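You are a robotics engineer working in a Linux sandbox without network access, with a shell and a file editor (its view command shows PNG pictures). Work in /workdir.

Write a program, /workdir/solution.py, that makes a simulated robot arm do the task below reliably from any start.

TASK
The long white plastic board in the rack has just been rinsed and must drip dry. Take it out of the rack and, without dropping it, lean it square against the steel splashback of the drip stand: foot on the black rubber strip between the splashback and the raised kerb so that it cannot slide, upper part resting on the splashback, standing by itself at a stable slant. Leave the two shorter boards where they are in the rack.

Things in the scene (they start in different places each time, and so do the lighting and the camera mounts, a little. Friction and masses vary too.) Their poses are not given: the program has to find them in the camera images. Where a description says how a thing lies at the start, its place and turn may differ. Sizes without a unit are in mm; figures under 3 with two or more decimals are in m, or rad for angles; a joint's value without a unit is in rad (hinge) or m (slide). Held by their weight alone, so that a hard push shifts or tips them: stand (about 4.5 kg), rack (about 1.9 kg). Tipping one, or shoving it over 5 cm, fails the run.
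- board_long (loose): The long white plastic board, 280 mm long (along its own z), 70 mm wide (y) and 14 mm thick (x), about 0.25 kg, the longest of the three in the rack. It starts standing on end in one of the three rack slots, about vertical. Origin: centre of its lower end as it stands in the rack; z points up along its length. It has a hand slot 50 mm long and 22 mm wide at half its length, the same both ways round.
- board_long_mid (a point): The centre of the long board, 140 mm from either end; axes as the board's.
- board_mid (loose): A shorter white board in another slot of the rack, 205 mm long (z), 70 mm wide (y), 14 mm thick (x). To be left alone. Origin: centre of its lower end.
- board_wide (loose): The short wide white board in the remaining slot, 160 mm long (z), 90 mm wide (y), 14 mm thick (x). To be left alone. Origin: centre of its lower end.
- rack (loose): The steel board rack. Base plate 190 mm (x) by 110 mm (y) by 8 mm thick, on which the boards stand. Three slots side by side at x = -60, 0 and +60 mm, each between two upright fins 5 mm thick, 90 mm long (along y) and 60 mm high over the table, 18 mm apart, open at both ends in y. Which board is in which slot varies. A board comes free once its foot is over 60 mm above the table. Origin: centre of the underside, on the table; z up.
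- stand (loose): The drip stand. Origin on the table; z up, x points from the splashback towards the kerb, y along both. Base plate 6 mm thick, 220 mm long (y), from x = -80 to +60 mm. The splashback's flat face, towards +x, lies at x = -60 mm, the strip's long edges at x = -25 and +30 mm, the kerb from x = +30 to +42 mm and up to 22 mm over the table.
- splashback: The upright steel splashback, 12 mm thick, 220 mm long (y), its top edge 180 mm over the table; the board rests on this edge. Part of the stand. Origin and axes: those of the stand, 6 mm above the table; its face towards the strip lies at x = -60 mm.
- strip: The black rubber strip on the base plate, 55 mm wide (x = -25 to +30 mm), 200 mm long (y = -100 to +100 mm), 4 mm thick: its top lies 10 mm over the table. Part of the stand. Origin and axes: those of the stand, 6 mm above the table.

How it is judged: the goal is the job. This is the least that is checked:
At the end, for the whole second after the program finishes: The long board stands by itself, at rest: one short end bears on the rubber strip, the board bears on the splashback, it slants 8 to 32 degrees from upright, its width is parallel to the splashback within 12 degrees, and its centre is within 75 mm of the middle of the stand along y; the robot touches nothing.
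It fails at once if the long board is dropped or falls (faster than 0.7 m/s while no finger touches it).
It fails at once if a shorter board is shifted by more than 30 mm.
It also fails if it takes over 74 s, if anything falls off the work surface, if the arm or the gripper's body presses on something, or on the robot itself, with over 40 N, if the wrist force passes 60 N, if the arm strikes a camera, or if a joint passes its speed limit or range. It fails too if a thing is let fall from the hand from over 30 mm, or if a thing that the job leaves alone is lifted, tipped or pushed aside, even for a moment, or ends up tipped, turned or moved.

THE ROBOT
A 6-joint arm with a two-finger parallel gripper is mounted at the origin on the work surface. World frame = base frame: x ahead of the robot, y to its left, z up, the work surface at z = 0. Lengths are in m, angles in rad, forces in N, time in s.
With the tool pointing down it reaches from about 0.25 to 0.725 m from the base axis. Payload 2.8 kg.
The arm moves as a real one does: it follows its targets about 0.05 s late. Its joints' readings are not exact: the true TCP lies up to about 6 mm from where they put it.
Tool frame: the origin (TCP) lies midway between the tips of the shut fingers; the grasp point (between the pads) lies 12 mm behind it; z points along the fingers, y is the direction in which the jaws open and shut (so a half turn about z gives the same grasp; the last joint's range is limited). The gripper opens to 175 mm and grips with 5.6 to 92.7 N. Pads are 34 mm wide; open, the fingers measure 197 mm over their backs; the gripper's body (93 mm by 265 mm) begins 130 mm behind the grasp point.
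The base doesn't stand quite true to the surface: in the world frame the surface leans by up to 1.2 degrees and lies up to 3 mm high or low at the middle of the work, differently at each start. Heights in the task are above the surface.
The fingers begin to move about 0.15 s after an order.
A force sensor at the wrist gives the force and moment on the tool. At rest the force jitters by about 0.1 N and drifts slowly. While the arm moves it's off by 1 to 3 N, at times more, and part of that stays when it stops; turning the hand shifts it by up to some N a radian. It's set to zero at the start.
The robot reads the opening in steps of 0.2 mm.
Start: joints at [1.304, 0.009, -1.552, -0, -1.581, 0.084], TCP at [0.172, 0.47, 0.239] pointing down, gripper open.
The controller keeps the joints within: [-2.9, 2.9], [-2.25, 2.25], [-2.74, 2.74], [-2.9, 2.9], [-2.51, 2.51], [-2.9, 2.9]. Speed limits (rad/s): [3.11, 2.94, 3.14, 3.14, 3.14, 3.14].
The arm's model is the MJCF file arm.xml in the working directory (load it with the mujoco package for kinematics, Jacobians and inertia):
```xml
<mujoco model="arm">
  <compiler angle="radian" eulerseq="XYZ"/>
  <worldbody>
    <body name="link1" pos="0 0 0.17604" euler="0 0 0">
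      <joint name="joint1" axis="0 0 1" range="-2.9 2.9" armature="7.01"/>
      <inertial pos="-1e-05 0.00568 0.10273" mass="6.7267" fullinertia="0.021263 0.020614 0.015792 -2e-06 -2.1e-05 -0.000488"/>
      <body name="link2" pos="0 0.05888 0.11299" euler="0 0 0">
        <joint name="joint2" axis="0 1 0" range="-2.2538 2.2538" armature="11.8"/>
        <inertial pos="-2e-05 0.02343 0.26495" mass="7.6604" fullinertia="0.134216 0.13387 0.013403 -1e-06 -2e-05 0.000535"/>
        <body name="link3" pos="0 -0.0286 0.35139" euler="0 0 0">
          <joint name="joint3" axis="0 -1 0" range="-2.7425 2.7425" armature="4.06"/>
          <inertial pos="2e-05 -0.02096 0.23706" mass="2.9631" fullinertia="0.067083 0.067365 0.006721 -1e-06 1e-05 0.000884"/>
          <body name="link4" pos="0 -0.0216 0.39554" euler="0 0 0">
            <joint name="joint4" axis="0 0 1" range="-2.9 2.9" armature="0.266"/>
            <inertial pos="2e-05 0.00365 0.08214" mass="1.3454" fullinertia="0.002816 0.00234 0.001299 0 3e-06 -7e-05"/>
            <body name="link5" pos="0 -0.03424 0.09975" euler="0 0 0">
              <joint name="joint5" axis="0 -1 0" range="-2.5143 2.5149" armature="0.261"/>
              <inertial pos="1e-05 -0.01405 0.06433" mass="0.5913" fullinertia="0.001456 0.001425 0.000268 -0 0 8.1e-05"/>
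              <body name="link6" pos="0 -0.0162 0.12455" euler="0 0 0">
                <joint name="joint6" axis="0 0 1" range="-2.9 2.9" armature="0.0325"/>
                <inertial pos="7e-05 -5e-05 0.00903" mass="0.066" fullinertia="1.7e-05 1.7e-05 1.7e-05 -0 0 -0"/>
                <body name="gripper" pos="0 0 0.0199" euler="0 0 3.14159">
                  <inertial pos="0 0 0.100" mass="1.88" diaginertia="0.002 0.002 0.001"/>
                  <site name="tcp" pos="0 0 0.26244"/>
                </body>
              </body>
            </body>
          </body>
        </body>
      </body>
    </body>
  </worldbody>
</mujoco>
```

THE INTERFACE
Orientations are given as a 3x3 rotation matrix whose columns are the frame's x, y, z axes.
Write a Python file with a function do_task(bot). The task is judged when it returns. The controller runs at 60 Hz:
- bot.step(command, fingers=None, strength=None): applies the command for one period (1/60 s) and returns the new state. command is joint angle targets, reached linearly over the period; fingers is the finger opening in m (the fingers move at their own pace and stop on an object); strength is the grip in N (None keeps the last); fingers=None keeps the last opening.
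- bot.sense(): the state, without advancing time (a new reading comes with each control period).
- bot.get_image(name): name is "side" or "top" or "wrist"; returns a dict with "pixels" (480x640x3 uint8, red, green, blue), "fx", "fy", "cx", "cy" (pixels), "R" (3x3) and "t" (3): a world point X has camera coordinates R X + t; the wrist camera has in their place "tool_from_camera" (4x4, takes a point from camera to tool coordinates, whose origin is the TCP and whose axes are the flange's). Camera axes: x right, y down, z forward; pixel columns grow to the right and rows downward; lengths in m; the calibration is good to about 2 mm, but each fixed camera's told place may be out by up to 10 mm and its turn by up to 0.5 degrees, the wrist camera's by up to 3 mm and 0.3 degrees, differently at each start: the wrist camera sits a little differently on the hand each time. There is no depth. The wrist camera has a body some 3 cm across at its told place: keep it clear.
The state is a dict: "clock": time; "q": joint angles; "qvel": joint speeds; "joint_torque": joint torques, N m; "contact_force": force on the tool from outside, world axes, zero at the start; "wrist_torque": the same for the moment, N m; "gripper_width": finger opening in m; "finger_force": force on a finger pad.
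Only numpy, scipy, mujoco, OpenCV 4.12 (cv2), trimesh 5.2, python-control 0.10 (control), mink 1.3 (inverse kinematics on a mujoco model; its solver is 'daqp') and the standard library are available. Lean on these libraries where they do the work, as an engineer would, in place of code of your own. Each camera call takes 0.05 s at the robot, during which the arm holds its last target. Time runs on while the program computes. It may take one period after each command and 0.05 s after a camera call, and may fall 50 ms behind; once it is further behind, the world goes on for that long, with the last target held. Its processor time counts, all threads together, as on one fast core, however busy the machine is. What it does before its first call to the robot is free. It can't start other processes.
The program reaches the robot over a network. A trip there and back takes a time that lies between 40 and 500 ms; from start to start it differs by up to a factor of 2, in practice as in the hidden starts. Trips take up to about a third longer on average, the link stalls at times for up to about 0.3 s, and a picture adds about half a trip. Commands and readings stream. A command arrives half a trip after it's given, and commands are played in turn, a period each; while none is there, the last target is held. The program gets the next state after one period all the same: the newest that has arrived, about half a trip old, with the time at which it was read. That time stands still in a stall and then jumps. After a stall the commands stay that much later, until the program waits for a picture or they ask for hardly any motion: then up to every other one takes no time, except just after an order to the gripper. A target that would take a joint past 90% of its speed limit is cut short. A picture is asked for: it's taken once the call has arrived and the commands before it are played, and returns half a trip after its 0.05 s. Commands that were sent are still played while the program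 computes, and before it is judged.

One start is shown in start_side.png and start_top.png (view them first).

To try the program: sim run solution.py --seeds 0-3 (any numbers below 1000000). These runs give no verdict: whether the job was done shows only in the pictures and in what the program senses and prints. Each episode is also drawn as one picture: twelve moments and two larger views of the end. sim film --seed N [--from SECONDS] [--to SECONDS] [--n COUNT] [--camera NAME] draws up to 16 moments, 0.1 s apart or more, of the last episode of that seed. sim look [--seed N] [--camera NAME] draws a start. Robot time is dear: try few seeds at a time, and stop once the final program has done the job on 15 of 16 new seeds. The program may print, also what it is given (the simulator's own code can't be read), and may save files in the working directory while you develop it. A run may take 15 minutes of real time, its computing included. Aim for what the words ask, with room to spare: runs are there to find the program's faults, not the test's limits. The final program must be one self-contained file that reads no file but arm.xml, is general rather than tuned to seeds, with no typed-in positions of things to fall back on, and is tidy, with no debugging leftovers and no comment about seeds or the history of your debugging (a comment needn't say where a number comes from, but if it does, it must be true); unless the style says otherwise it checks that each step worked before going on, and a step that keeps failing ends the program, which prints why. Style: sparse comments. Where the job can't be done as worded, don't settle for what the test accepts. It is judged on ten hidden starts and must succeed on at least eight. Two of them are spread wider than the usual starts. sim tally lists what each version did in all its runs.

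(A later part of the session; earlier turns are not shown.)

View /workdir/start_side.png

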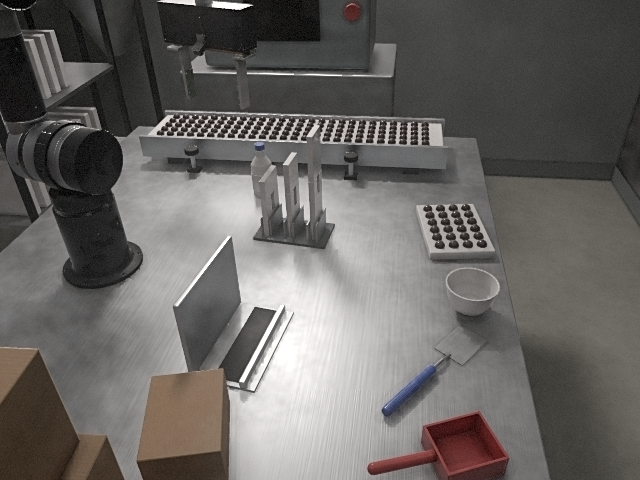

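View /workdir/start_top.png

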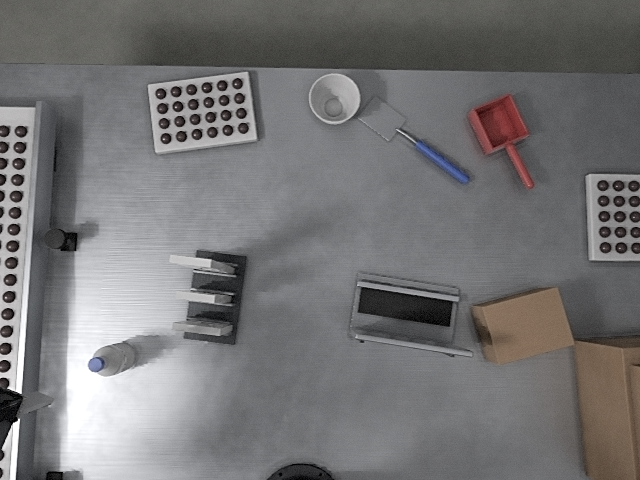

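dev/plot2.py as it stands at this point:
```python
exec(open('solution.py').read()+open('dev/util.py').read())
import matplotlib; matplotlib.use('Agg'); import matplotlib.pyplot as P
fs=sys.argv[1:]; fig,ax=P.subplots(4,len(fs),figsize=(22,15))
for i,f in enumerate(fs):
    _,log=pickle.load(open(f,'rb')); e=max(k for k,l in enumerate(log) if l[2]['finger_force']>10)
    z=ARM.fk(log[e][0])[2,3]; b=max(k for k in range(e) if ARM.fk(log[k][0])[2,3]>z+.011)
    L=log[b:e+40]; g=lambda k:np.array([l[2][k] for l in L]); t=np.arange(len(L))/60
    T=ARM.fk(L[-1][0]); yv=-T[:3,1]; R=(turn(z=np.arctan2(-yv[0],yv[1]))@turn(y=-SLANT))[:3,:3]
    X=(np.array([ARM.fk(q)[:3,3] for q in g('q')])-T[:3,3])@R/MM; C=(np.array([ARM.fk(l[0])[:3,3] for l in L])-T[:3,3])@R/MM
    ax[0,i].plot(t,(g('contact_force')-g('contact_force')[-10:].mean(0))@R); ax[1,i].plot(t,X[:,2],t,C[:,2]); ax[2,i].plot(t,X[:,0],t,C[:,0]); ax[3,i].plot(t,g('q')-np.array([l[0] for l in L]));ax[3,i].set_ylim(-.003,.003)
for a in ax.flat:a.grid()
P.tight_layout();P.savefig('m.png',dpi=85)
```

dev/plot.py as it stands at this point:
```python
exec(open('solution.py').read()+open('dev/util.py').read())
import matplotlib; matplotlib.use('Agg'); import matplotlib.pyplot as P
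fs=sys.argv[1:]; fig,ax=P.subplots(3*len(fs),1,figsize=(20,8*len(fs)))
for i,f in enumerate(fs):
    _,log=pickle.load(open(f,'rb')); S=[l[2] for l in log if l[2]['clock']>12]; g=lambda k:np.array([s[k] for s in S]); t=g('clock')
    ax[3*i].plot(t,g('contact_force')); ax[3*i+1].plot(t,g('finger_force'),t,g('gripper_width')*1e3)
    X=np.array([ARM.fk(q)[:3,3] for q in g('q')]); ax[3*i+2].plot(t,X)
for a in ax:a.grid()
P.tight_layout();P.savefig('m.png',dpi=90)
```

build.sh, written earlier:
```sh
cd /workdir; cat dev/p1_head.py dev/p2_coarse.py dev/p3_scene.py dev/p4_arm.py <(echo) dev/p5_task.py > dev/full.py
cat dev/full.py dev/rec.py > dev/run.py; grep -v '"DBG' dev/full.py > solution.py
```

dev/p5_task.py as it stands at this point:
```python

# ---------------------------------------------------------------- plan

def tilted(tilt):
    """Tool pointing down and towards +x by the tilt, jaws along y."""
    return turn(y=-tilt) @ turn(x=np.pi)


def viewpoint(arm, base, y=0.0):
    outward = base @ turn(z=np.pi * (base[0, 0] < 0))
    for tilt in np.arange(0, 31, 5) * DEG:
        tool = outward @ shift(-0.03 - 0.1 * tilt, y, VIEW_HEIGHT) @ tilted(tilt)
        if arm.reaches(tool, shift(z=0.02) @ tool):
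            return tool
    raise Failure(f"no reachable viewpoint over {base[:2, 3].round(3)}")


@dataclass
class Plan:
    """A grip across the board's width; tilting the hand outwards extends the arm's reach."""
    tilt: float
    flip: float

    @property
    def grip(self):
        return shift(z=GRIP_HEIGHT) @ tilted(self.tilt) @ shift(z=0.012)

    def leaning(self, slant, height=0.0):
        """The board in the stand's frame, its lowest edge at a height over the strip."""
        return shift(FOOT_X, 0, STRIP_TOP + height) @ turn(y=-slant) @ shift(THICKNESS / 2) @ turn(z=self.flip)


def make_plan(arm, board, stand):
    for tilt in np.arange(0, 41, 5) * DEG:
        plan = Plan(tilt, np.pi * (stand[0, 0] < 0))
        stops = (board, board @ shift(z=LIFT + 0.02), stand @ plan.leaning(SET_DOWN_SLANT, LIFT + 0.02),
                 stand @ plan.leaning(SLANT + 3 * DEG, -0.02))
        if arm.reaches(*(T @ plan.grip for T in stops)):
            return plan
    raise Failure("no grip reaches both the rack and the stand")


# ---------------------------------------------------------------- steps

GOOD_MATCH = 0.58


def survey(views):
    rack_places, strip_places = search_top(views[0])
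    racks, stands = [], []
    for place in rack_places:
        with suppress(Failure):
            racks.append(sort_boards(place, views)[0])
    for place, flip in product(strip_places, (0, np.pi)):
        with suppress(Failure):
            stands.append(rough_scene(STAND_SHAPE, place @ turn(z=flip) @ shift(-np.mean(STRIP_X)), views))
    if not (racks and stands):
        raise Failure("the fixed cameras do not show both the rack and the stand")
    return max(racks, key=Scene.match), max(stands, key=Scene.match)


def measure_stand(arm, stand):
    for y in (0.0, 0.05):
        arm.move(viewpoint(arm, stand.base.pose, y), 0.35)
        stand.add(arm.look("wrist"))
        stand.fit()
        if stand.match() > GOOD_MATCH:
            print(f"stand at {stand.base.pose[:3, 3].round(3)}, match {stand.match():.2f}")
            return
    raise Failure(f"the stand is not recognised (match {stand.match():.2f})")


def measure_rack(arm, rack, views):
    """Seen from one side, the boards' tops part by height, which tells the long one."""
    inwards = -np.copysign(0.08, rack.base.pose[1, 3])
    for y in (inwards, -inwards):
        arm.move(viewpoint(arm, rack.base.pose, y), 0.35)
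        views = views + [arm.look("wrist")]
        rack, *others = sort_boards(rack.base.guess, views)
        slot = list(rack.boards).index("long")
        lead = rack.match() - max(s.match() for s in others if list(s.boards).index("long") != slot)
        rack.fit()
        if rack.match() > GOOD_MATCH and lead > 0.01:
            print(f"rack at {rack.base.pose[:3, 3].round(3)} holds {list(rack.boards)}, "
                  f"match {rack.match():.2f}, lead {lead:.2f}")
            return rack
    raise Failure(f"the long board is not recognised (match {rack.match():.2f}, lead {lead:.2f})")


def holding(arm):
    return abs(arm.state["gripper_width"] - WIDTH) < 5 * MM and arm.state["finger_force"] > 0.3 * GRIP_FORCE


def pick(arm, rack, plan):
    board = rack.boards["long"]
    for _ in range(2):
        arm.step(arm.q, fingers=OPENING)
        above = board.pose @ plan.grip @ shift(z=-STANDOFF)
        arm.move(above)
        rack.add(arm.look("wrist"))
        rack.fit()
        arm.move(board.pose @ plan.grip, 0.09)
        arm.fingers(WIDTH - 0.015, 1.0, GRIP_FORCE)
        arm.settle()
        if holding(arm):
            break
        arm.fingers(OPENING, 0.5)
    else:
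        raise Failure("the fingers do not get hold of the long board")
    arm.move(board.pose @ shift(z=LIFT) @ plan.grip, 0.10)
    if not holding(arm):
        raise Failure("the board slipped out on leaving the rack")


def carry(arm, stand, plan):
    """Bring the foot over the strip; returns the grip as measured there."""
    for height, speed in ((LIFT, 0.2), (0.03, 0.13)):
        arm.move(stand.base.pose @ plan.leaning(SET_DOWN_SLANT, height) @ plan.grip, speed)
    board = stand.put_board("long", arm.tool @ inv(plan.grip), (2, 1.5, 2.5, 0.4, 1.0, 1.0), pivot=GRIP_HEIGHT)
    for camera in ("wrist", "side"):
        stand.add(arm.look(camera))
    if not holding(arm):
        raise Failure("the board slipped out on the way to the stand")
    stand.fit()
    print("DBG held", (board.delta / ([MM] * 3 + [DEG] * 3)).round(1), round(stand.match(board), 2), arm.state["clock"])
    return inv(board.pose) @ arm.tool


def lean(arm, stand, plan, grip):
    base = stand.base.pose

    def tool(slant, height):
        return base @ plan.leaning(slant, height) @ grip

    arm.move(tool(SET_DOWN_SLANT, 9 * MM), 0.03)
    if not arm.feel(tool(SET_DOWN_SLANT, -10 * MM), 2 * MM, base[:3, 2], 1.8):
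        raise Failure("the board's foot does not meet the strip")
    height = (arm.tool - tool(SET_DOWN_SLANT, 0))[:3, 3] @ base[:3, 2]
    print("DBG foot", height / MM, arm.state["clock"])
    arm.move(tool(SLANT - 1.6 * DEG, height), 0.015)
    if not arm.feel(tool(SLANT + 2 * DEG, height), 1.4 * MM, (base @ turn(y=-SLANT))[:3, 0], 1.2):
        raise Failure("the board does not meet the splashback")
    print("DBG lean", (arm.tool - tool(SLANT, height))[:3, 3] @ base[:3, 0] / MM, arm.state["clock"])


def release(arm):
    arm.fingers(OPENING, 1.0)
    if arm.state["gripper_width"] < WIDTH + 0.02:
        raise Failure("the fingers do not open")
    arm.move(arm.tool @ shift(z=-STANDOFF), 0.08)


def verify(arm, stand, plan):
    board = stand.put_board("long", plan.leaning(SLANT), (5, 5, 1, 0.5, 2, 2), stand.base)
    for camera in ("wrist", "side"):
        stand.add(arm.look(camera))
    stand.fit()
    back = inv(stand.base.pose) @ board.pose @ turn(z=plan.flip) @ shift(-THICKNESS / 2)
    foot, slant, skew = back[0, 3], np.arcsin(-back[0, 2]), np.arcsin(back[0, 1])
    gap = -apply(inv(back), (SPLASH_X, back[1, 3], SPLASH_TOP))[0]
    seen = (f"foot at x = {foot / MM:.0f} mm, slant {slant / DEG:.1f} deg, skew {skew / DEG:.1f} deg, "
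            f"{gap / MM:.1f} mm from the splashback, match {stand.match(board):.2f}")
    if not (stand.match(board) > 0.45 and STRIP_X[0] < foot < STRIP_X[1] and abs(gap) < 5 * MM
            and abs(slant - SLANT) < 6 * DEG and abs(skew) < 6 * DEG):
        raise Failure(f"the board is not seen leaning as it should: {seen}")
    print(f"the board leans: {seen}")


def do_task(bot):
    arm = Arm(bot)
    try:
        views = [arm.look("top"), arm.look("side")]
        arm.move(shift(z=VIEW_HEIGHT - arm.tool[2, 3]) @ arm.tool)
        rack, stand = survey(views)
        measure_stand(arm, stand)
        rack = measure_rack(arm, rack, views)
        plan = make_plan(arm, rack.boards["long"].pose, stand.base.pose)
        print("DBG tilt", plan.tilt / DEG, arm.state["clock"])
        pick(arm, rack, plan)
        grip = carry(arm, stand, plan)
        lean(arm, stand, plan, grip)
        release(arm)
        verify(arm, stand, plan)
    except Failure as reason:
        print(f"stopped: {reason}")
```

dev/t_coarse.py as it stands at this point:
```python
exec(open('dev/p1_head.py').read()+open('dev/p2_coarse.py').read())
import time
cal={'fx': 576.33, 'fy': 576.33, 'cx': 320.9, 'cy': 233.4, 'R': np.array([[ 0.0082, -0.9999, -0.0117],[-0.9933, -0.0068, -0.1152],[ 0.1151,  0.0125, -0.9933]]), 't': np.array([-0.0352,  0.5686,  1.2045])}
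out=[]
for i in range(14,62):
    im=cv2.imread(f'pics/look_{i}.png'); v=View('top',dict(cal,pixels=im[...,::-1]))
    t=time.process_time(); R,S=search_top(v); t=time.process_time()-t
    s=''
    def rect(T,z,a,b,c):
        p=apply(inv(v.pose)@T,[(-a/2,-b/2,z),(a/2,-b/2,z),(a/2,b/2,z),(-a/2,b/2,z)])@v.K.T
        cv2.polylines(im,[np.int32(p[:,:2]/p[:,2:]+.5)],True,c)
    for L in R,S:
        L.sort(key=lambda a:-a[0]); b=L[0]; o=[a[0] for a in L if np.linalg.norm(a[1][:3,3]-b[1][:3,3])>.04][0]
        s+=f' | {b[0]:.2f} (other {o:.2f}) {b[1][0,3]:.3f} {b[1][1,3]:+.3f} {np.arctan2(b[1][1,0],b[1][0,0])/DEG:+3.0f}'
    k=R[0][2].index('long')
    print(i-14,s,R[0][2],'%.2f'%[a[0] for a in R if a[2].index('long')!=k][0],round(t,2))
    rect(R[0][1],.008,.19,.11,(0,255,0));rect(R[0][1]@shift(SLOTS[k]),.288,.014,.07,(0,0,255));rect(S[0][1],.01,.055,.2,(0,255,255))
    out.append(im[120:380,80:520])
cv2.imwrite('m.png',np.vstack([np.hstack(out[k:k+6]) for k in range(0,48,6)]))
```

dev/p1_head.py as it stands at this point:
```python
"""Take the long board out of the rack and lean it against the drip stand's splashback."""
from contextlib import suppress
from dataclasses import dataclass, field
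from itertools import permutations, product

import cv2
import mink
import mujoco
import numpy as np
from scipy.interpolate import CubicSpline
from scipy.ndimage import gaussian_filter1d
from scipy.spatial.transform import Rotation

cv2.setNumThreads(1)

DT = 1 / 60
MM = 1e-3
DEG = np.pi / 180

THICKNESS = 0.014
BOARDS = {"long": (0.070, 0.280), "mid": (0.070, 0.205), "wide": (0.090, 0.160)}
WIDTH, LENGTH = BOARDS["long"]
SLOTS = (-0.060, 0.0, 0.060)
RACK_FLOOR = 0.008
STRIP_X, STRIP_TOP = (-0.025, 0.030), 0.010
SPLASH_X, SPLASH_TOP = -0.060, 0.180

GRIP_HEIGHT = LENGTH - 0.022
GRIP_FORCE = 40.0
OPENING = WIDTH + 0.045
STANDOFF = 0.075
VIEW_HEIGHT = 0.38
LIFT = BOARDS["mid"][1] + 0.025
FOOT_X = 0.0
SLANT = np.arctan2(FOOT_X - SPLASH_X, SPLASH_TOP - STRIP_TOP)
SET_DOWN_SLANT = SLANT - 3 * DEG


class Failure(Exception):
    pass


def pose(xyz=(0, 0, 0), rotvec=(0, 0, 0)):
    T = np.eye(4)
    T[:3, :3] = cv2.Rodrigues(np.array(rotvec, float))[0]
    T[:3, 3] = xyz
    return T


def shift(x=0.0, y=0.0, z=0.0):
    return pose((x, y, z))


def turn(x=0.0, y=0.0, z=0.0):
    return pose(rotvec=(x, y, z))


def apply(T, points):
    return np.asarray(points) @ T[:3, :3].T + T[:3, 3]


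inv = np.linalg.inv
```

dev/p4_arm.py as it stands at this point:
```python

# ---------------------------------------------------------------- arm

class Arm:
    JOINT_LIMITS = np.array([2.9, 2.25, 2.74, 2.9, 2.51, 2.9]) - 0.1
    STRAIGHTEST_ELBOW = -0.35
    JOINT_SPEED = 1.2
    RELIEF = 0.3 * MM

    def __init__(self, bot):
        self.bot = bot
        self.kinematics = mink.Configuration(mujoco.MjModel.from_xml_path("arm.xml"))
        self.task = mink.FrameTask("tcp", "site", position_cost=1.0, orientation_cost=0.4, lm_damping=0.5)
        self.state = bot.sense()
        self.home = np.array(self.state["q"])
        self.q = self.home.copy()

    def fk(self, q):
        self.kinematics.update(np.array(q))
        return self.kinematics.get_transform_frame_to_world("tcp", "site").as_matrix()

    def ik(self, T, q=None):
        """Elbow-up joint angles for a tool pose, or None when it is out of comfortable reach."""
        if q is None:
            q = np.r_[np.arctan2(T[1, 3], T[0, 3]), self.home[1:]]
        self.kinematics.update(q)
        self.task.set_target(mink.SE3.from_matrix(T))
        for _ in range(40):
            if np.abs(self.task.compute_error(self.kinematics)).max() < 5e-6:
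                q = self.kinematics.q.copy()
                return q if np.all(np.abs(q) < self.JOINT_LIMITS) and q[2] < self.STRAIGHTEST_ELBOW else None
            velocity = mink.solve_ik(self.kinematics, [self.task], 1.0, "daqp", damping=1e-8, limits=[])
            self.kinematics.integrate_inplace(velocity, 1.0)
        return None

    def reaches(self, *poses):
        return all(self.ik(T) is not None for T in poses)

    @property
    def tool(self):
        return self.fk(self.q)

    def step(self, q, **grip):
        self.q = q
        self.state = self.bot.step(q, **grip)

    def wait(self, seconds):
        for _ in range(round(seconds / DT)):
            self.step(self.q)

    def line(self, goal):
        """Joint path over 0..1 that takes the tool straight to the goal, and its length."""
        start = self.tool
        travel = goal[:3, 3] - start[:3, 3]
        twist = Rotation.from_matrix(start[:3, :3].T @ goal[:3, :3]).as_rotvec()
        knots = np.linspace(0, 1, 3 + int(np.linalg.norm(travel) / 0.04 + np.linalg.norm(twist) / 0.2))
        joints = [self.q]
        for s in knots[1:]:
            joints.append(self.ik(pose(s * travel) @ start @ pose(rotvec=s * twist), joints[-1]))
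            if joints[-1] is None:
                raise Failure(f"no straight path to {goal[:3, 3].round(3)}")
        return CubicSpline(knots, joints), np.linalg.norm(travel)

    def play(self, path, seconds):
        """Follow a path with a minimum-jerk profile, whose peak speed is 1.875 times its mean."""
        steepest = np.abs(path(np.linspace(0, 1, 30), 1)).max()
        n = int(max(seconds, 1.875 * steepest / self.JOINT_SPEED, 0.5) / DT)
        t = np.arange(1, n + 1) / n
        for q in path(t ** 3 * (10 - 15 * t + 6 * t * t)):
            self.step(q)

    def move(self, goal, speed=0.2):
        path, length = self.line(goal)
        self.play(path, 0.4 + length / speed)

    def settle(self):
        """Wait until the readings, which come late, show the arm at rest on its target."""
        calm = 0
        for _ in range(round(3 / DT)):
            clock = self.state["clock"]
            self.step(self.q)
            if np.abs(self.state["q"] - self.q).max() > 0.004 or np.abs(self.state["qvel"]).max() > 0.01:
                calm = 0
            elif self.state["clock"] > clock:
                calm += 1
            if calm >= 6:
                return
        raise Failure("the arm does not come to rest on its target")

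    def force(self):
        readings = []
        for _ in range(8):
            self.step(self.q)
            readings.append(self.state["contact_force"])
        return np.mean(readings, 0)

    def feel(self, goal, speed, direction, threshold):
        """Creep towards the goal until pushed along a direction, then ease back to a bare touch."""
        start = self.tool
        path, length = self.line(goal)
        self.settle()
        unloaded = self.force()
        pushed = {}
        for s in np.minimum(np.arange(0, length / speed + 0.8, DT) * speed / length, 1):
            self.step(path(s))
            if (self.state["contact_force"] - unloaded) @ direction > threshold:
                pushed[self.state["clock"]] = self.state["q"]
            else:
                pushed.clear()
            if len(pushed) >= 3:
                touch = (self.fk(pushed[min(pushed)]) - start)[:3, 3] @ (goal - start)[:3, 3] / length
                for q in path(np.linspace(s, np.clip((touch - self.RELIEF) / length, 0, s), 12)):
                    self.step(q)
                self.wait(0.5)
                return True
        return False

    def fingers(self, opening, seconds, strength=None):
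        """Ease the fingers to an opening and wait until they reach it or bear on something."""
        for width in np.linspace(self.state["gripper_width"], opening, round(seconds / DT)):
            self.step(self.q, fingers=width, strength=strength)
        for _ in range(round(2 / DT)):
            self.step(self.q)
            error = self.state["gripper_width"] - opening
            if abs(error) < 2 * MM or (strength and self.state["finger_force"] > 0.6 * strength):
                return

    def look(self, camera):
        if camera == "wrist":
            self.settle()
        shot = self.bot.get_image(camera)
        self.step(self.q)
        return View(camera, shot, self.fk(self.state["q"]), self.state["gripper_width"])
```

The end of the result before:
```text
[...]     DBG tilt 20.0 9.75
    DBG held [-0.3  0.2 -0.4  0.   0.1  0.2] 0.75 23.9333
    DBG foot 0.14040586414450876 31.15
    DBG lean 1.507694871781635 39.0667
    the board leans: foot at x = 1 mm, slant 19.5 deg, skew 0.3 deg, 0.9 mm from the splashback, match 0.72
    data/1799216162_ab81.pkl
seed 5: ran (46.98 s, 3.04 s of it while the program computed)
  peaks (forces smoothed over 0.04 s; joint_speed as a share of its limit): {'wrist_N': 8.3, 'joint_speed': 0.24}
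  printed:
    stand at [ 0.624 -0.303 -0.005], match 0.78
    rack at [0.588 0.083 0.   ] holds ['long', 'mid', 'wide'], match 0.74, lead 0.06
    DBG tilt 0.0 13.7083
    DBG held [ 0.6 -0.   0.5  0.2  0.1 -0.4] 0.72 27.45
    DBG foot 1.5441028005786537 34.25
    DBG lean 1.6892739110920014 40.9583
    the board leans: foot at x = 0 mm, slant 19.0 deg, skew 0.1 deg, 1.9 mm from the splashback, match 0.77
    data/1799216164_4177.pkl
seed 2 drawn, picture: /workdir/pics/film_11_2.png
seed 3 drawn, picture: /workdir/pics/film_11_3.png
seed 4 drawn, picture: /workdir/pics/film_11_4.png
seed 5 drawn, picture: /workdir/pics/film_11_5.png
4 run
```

```bash
cd /workdir; python dev/plot2.py data/179921616*.pkl; cp m.png m2.png; sed -i 's/8\*len/5*len/' dev/plot.py; python dev/plot.py data/179921616*.pkl
```

View /workdir/m2.png

View /workdir/m.png

View /workdir/pics/film_11_5.png

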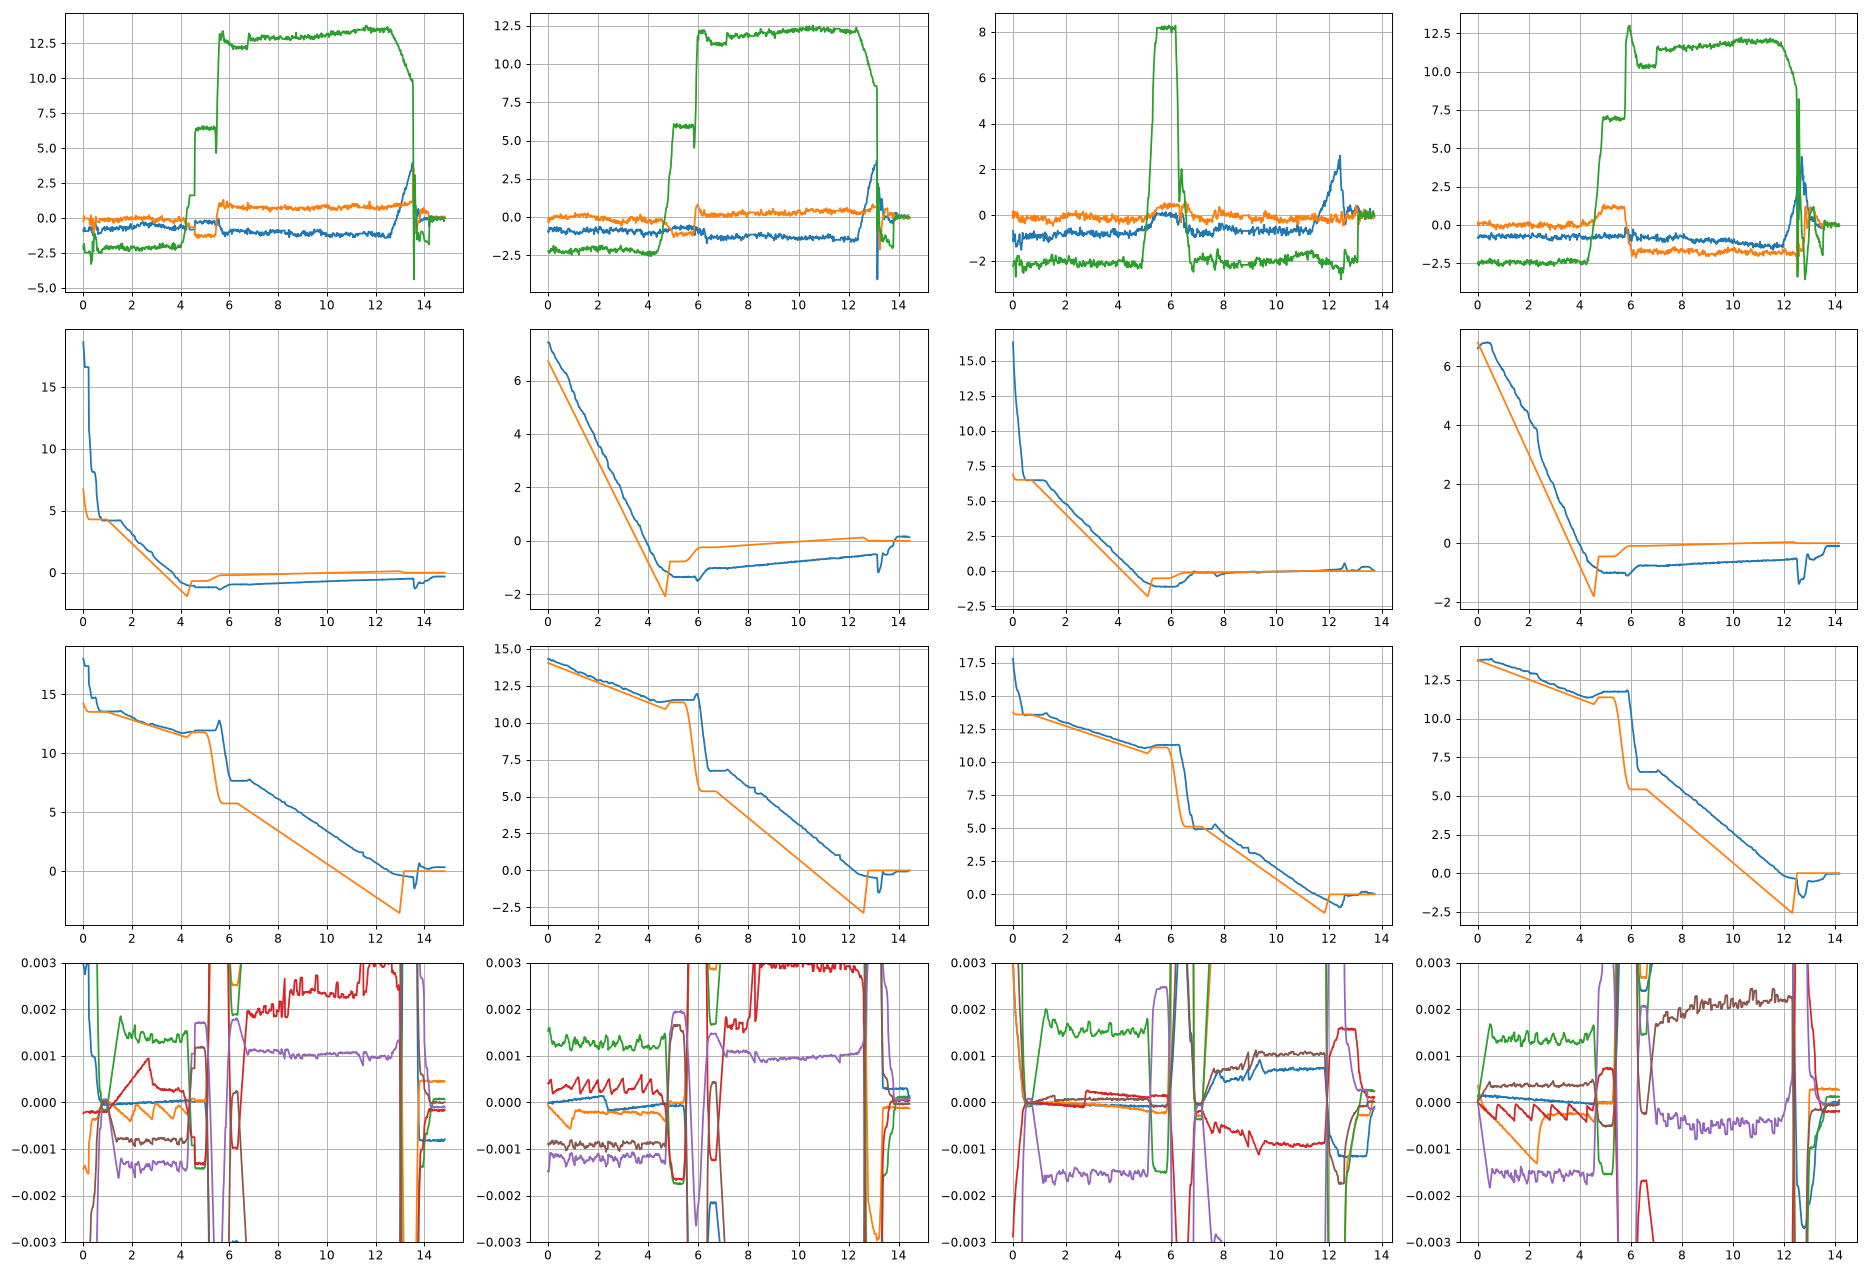

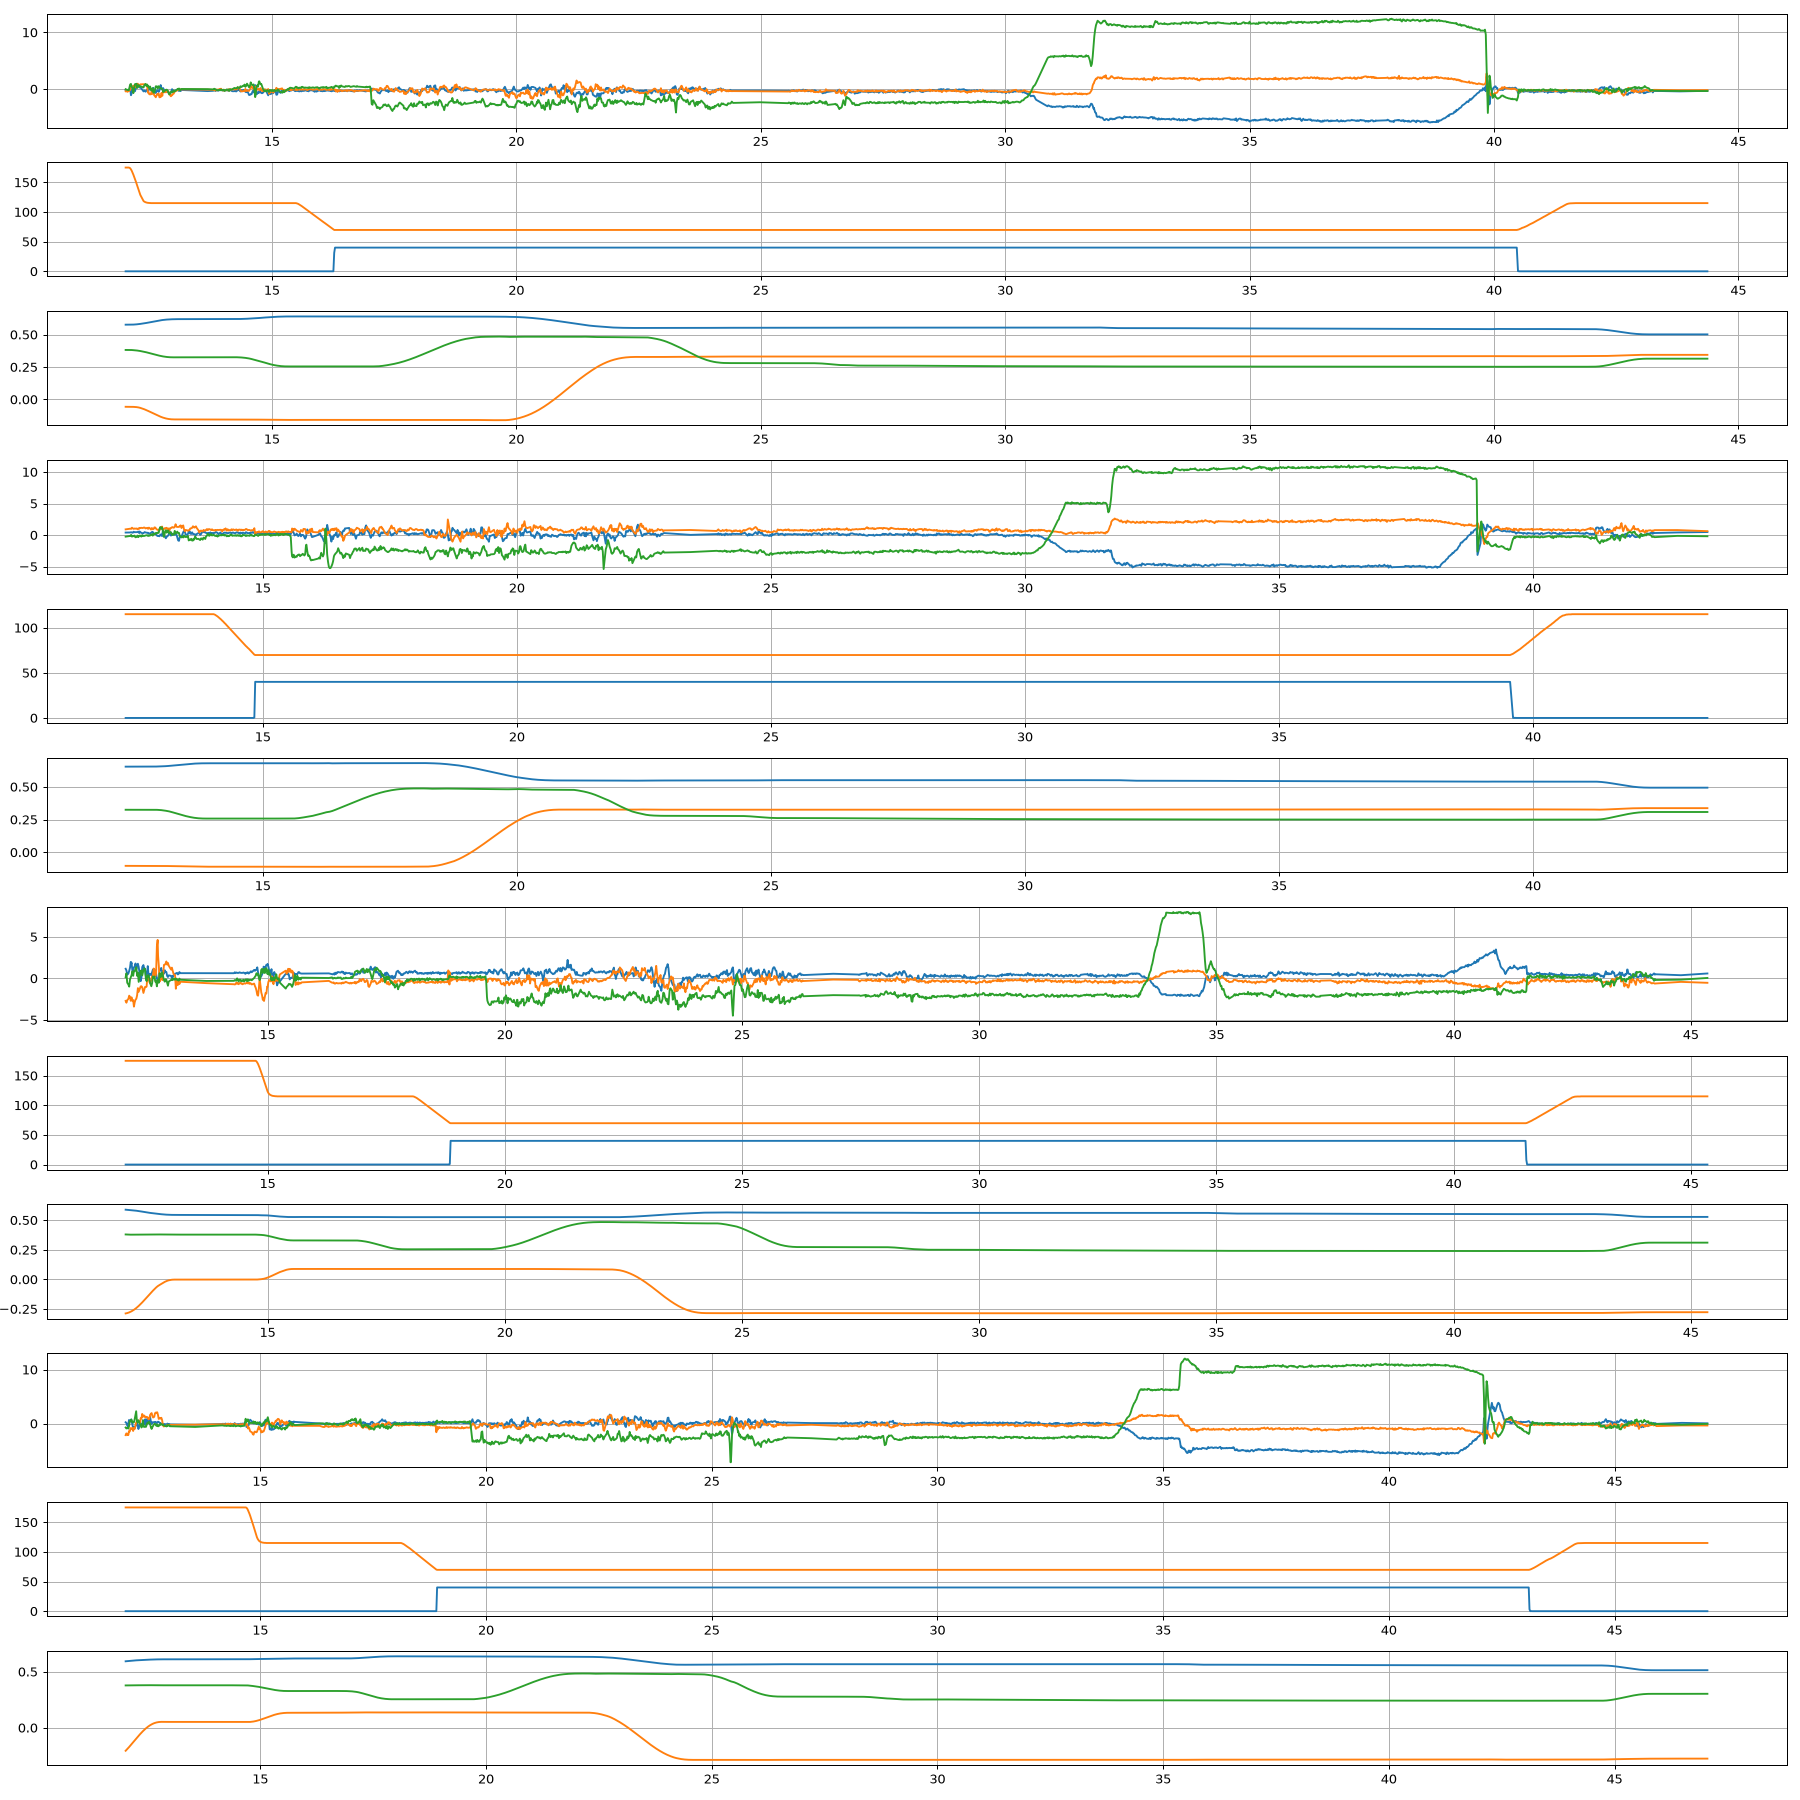

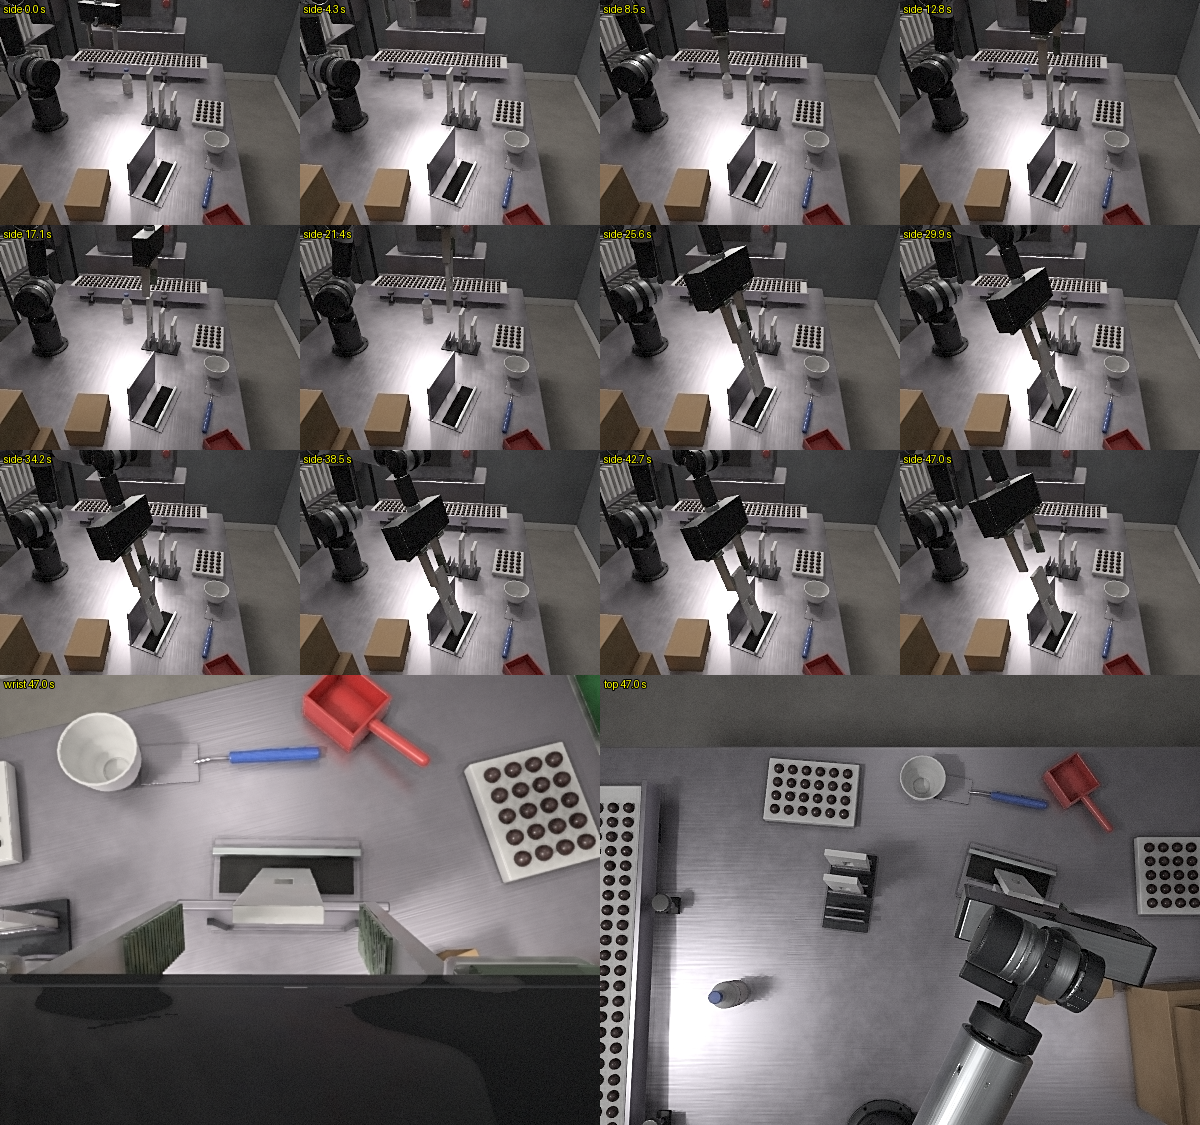

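```bash
cd /workdir; python - <<'E'
p='dev/p5_task.py'; s=open(p).read()
a=s.index('    def leaning'); b=s.index('def make_plan')
s=s[:a]+'''    def leaning(self, gap=0.0, rise=0.0):
        """The board in the stand's frame: a gap off the splashback, drawn up its own length by a rise."""
        foot = shift(FOOT_X, 0, STRIP_TOP) @ turn(y=-SLANT)
        return foot @ shift(THICKNESS / 2 + gap, 0, rise) @ turn(z=self.flip)

    def hovering(self, height):
        return shift(z=height) @ self.leaning(CLEARANCE, CLEARANCE)


'''+s[b:]
s=s.replace('''stand @ plan.leaning(SET_DOWN_SLANT, LIFT + 0.02),
                 stand @ plan.leaning(SLANT + 3 * DEG, -0.02))''','''stand @ plan.hovering(LIFT + 0.01),
                 stand @ plan.leaning(-0.015, -0.015))''')
s=s.replace("((LIFT, 0.2), (0.03, 0.13))","((LIFT - 0.01, 0.2), (0.02, 0.13))").replace("plan.leaning(SET_DOWN_SLANT, height)","plan.hovering(height)")
s=s.replace('''    print("DBG held"''','''    if stand.match(board) < FAIR_MATCH:
        raise Failure(f"the board is not seen where the hand should hold it (match {stand.match(board):.2f})")
    print("DBG held"''')
s=s.replace("GOOD_MATCH = 0.58\n\n\n","").replace("> 0.45 and","> FAIR_MATCH and").replace("plan.leaning(SLANT), (5","plan.leaning(), (5")
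a=s.index('def lean('); b=s.index('def release')
s=s[:a]+'''def lean(arm, stand, plan, grip):
    """Touch the splashback's edge with the board's back, then slide the foot down onto the strip."""
    arm.move(stand.base.pose @ plan.hovering(0) @ grip, 0.03)
    normal, _, along = (stand.base.pose @ turn(y=-SLANT))[:3, :3].T
    for surface, direction, speed, force in (("splashback", normal, 1.5 * MM, 1.2), ("strip", along, 1.8 * MM, 2.5)):
        if not arm.feel(pose(-2 * CLEARANCE * direction) @ arm.tool, speed, force):
            raise Failure(f"the board does not meet the {surface}")
        print("DBG", surface, ((inv(stand.base.pose @ plan.leaning()) @ arm.tool @ inv(grip))[:3, 3] / MM).round(1), arm.state["clock"])


'''+s[b:]
s=s.replace('''        above = board.pose @ plan.grip @ shift(z=-STANDOFF)
        arm.move(above)
''','''        arm.move(board.pose @ plan.grip @ shift(z=-STANDOFF))
''')
open(p,'w').write(s)
p='dev/p1_head.py'; s=open(p).read()
s=s.replace("SET_DOWN_SLANT = SLANT - 3 * DEG\n","CLEARANCE = 0.009\nGOOD_MATCH, FAIR_MATCH = 0.58, 0.45\n")
open(p,'w').write(s)
p='dev/p4_arm.py'; s=open(p).read()
s=s.replace("speed, direction, threshold)","speed, threshold)").replace("until pushed along a direction","until something pushes back")
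s=s.replace('''        self.settle()
        unloaded''','''        ahead = (goal - start)[:3, 3] / length
        self.settle()
        unloaded''').replace('(self.state["contact_force"] - unloaded) @ direction','(unloaded - self.state["contact_force"]) @ ahead').replace("@ (goal - start)[:3, 3] / length\n                for","@ ahead\n                for").replace("> 0.004","> 0.006")
open(p,'w').write(s)
E
bash dev/build.sh; mkdir -p old; mv data/* old/; sim run dev/run.py --seeds 8-11;  python dev/plot2.py data/*.pkl
```

View /workdir/m.png

```text
seed 8: ran (42.39 s, 3.24 s of it while the program computed)
  peaks (forces smoothed over 0.04 s; joint_speed as a share of its limit): {'wrist_N': 7.28, 'joint_speed': 0.38}
  printed:
    stand at [ 0.55   0.109 -0.003], match 0.73
    rack at [ 0.5   -0.267  0.001] holds ['wide', 'mid', 'long'], match 0.77, lead 0.05
    DBG tilt 10.0 9.4083
    DBG held [ 0.5  0.3 -0.2 -0.1  0.1 -0.7] 0.76 24.5583
    DBG splashback [ 3.1 -0.   9. ] 31.4583
    DBG strip [ 3.1 -0.   2.9] 36.525
    the board leans: foot at x = 2 mm, slant 19.6 deg, skew 0.2 deg, 2.0 mm from the splashback, match 0.76
    data/1799216239_7151.pkl
seed 9: ran (49.84 s, 3.63 s of it while the program computed)
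  peaks (forces smoothed over 0.04 s; joint_speed as a share of its limit): {'wrist_N': 7.37, 'joint_speed': 0.35}
  printed:
    stand at [ 0.571 -0.155 -0.001], match 0.78
    rack at [ 0.576  0.318 -0.001] holds ['wide', 'mid', 'long'], match 0.70, lead 0.05
    DBG tilt 25.0 11.3167
    DBG held [-0.3  0.1  0.6  0.1 -0.3  0.1] 0.78 27.3
    DBG splashback [-1.1 -0.   9. ] 36.8833
    DBG strip [-1.1 -0.  -1.3] 44.2333
    the board leans: foot at x = 0 mm, slant 19.8 deg, skew -0.5 deg, -1.0 mm from the splashback, match 0.75
    data/1799216241_f96b.pkl
seed 10: ran (42.7 s, 3.23 s of it while the program computed)
  peaks (forces smoothed over 0.04 s; joint_speed as a share of its limit): {'wrist_N': 7.69, 'joint_speed': 0.39}
  printed:
    stand at [ 0.507  0.104 -0.002], match 0.73
    rack at [ 0.522 -0.31   0.001] holds ['mid', 'wide', 'long'], match 0.67, lead 0.08
    DBG tilt 20.0 9.0833
    DBG held [ 0.1  0.4 -0.2 -0.   0.3 -0.1] 0.78 23.8083
    DBG splashback [ 1. -0.  9.] 31.9833
    DBG strip [ 1.  -0.   2.2] 37.2417
    the board leans: foot at x = 0 mm, slant 19.4 deg, skew 0.2 deg, 0.5 mm from the splashback, match 0.74
    data/1799216236_e7b5.pkl
seed 11: ran (41.93 s, 3.51 s of it while the program computed)
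  peaks (forces smoothed over 0.04 s; joint_speed as a share of its limit): {'wrist_N': 7.95, 'joint_speed': 0.36}
  printed:
    stand at [ 0.484  0.147 -0.007], match 0.77
    rack at [ 0.474 -0.309 -0.001] holds ['long', 'wide', 'mid'], match 0.73, lead 0.08
    DBG tilt 0.0 9.6
    DBG held [ 0.3 -0.   0.9  0.4  0.1 -0.1] 0.75 23.2833
    DBG splashback [ 2.7 -0.   9. ] 30.3917
    DBG strip [ 2.7 -0.   1.4] 36.2417
    the board leans: foot at x = 2 mm, slant 19.4 deg, skew -0.1 deg, 2.4 mm from the splashback, match 0.76
    data/1799216237_c859.pkl
seed 8 drawn, picture: /workdir/pics/film_15_8.png
seed 9 drawn, picture: /workdir/pics/film_15_9.png
seed 10 drawn, picture: /workdir/pics/film_15_10.png
seed 11 drawn, picture: /workdir/pics/film_15_11.png
4 run
```

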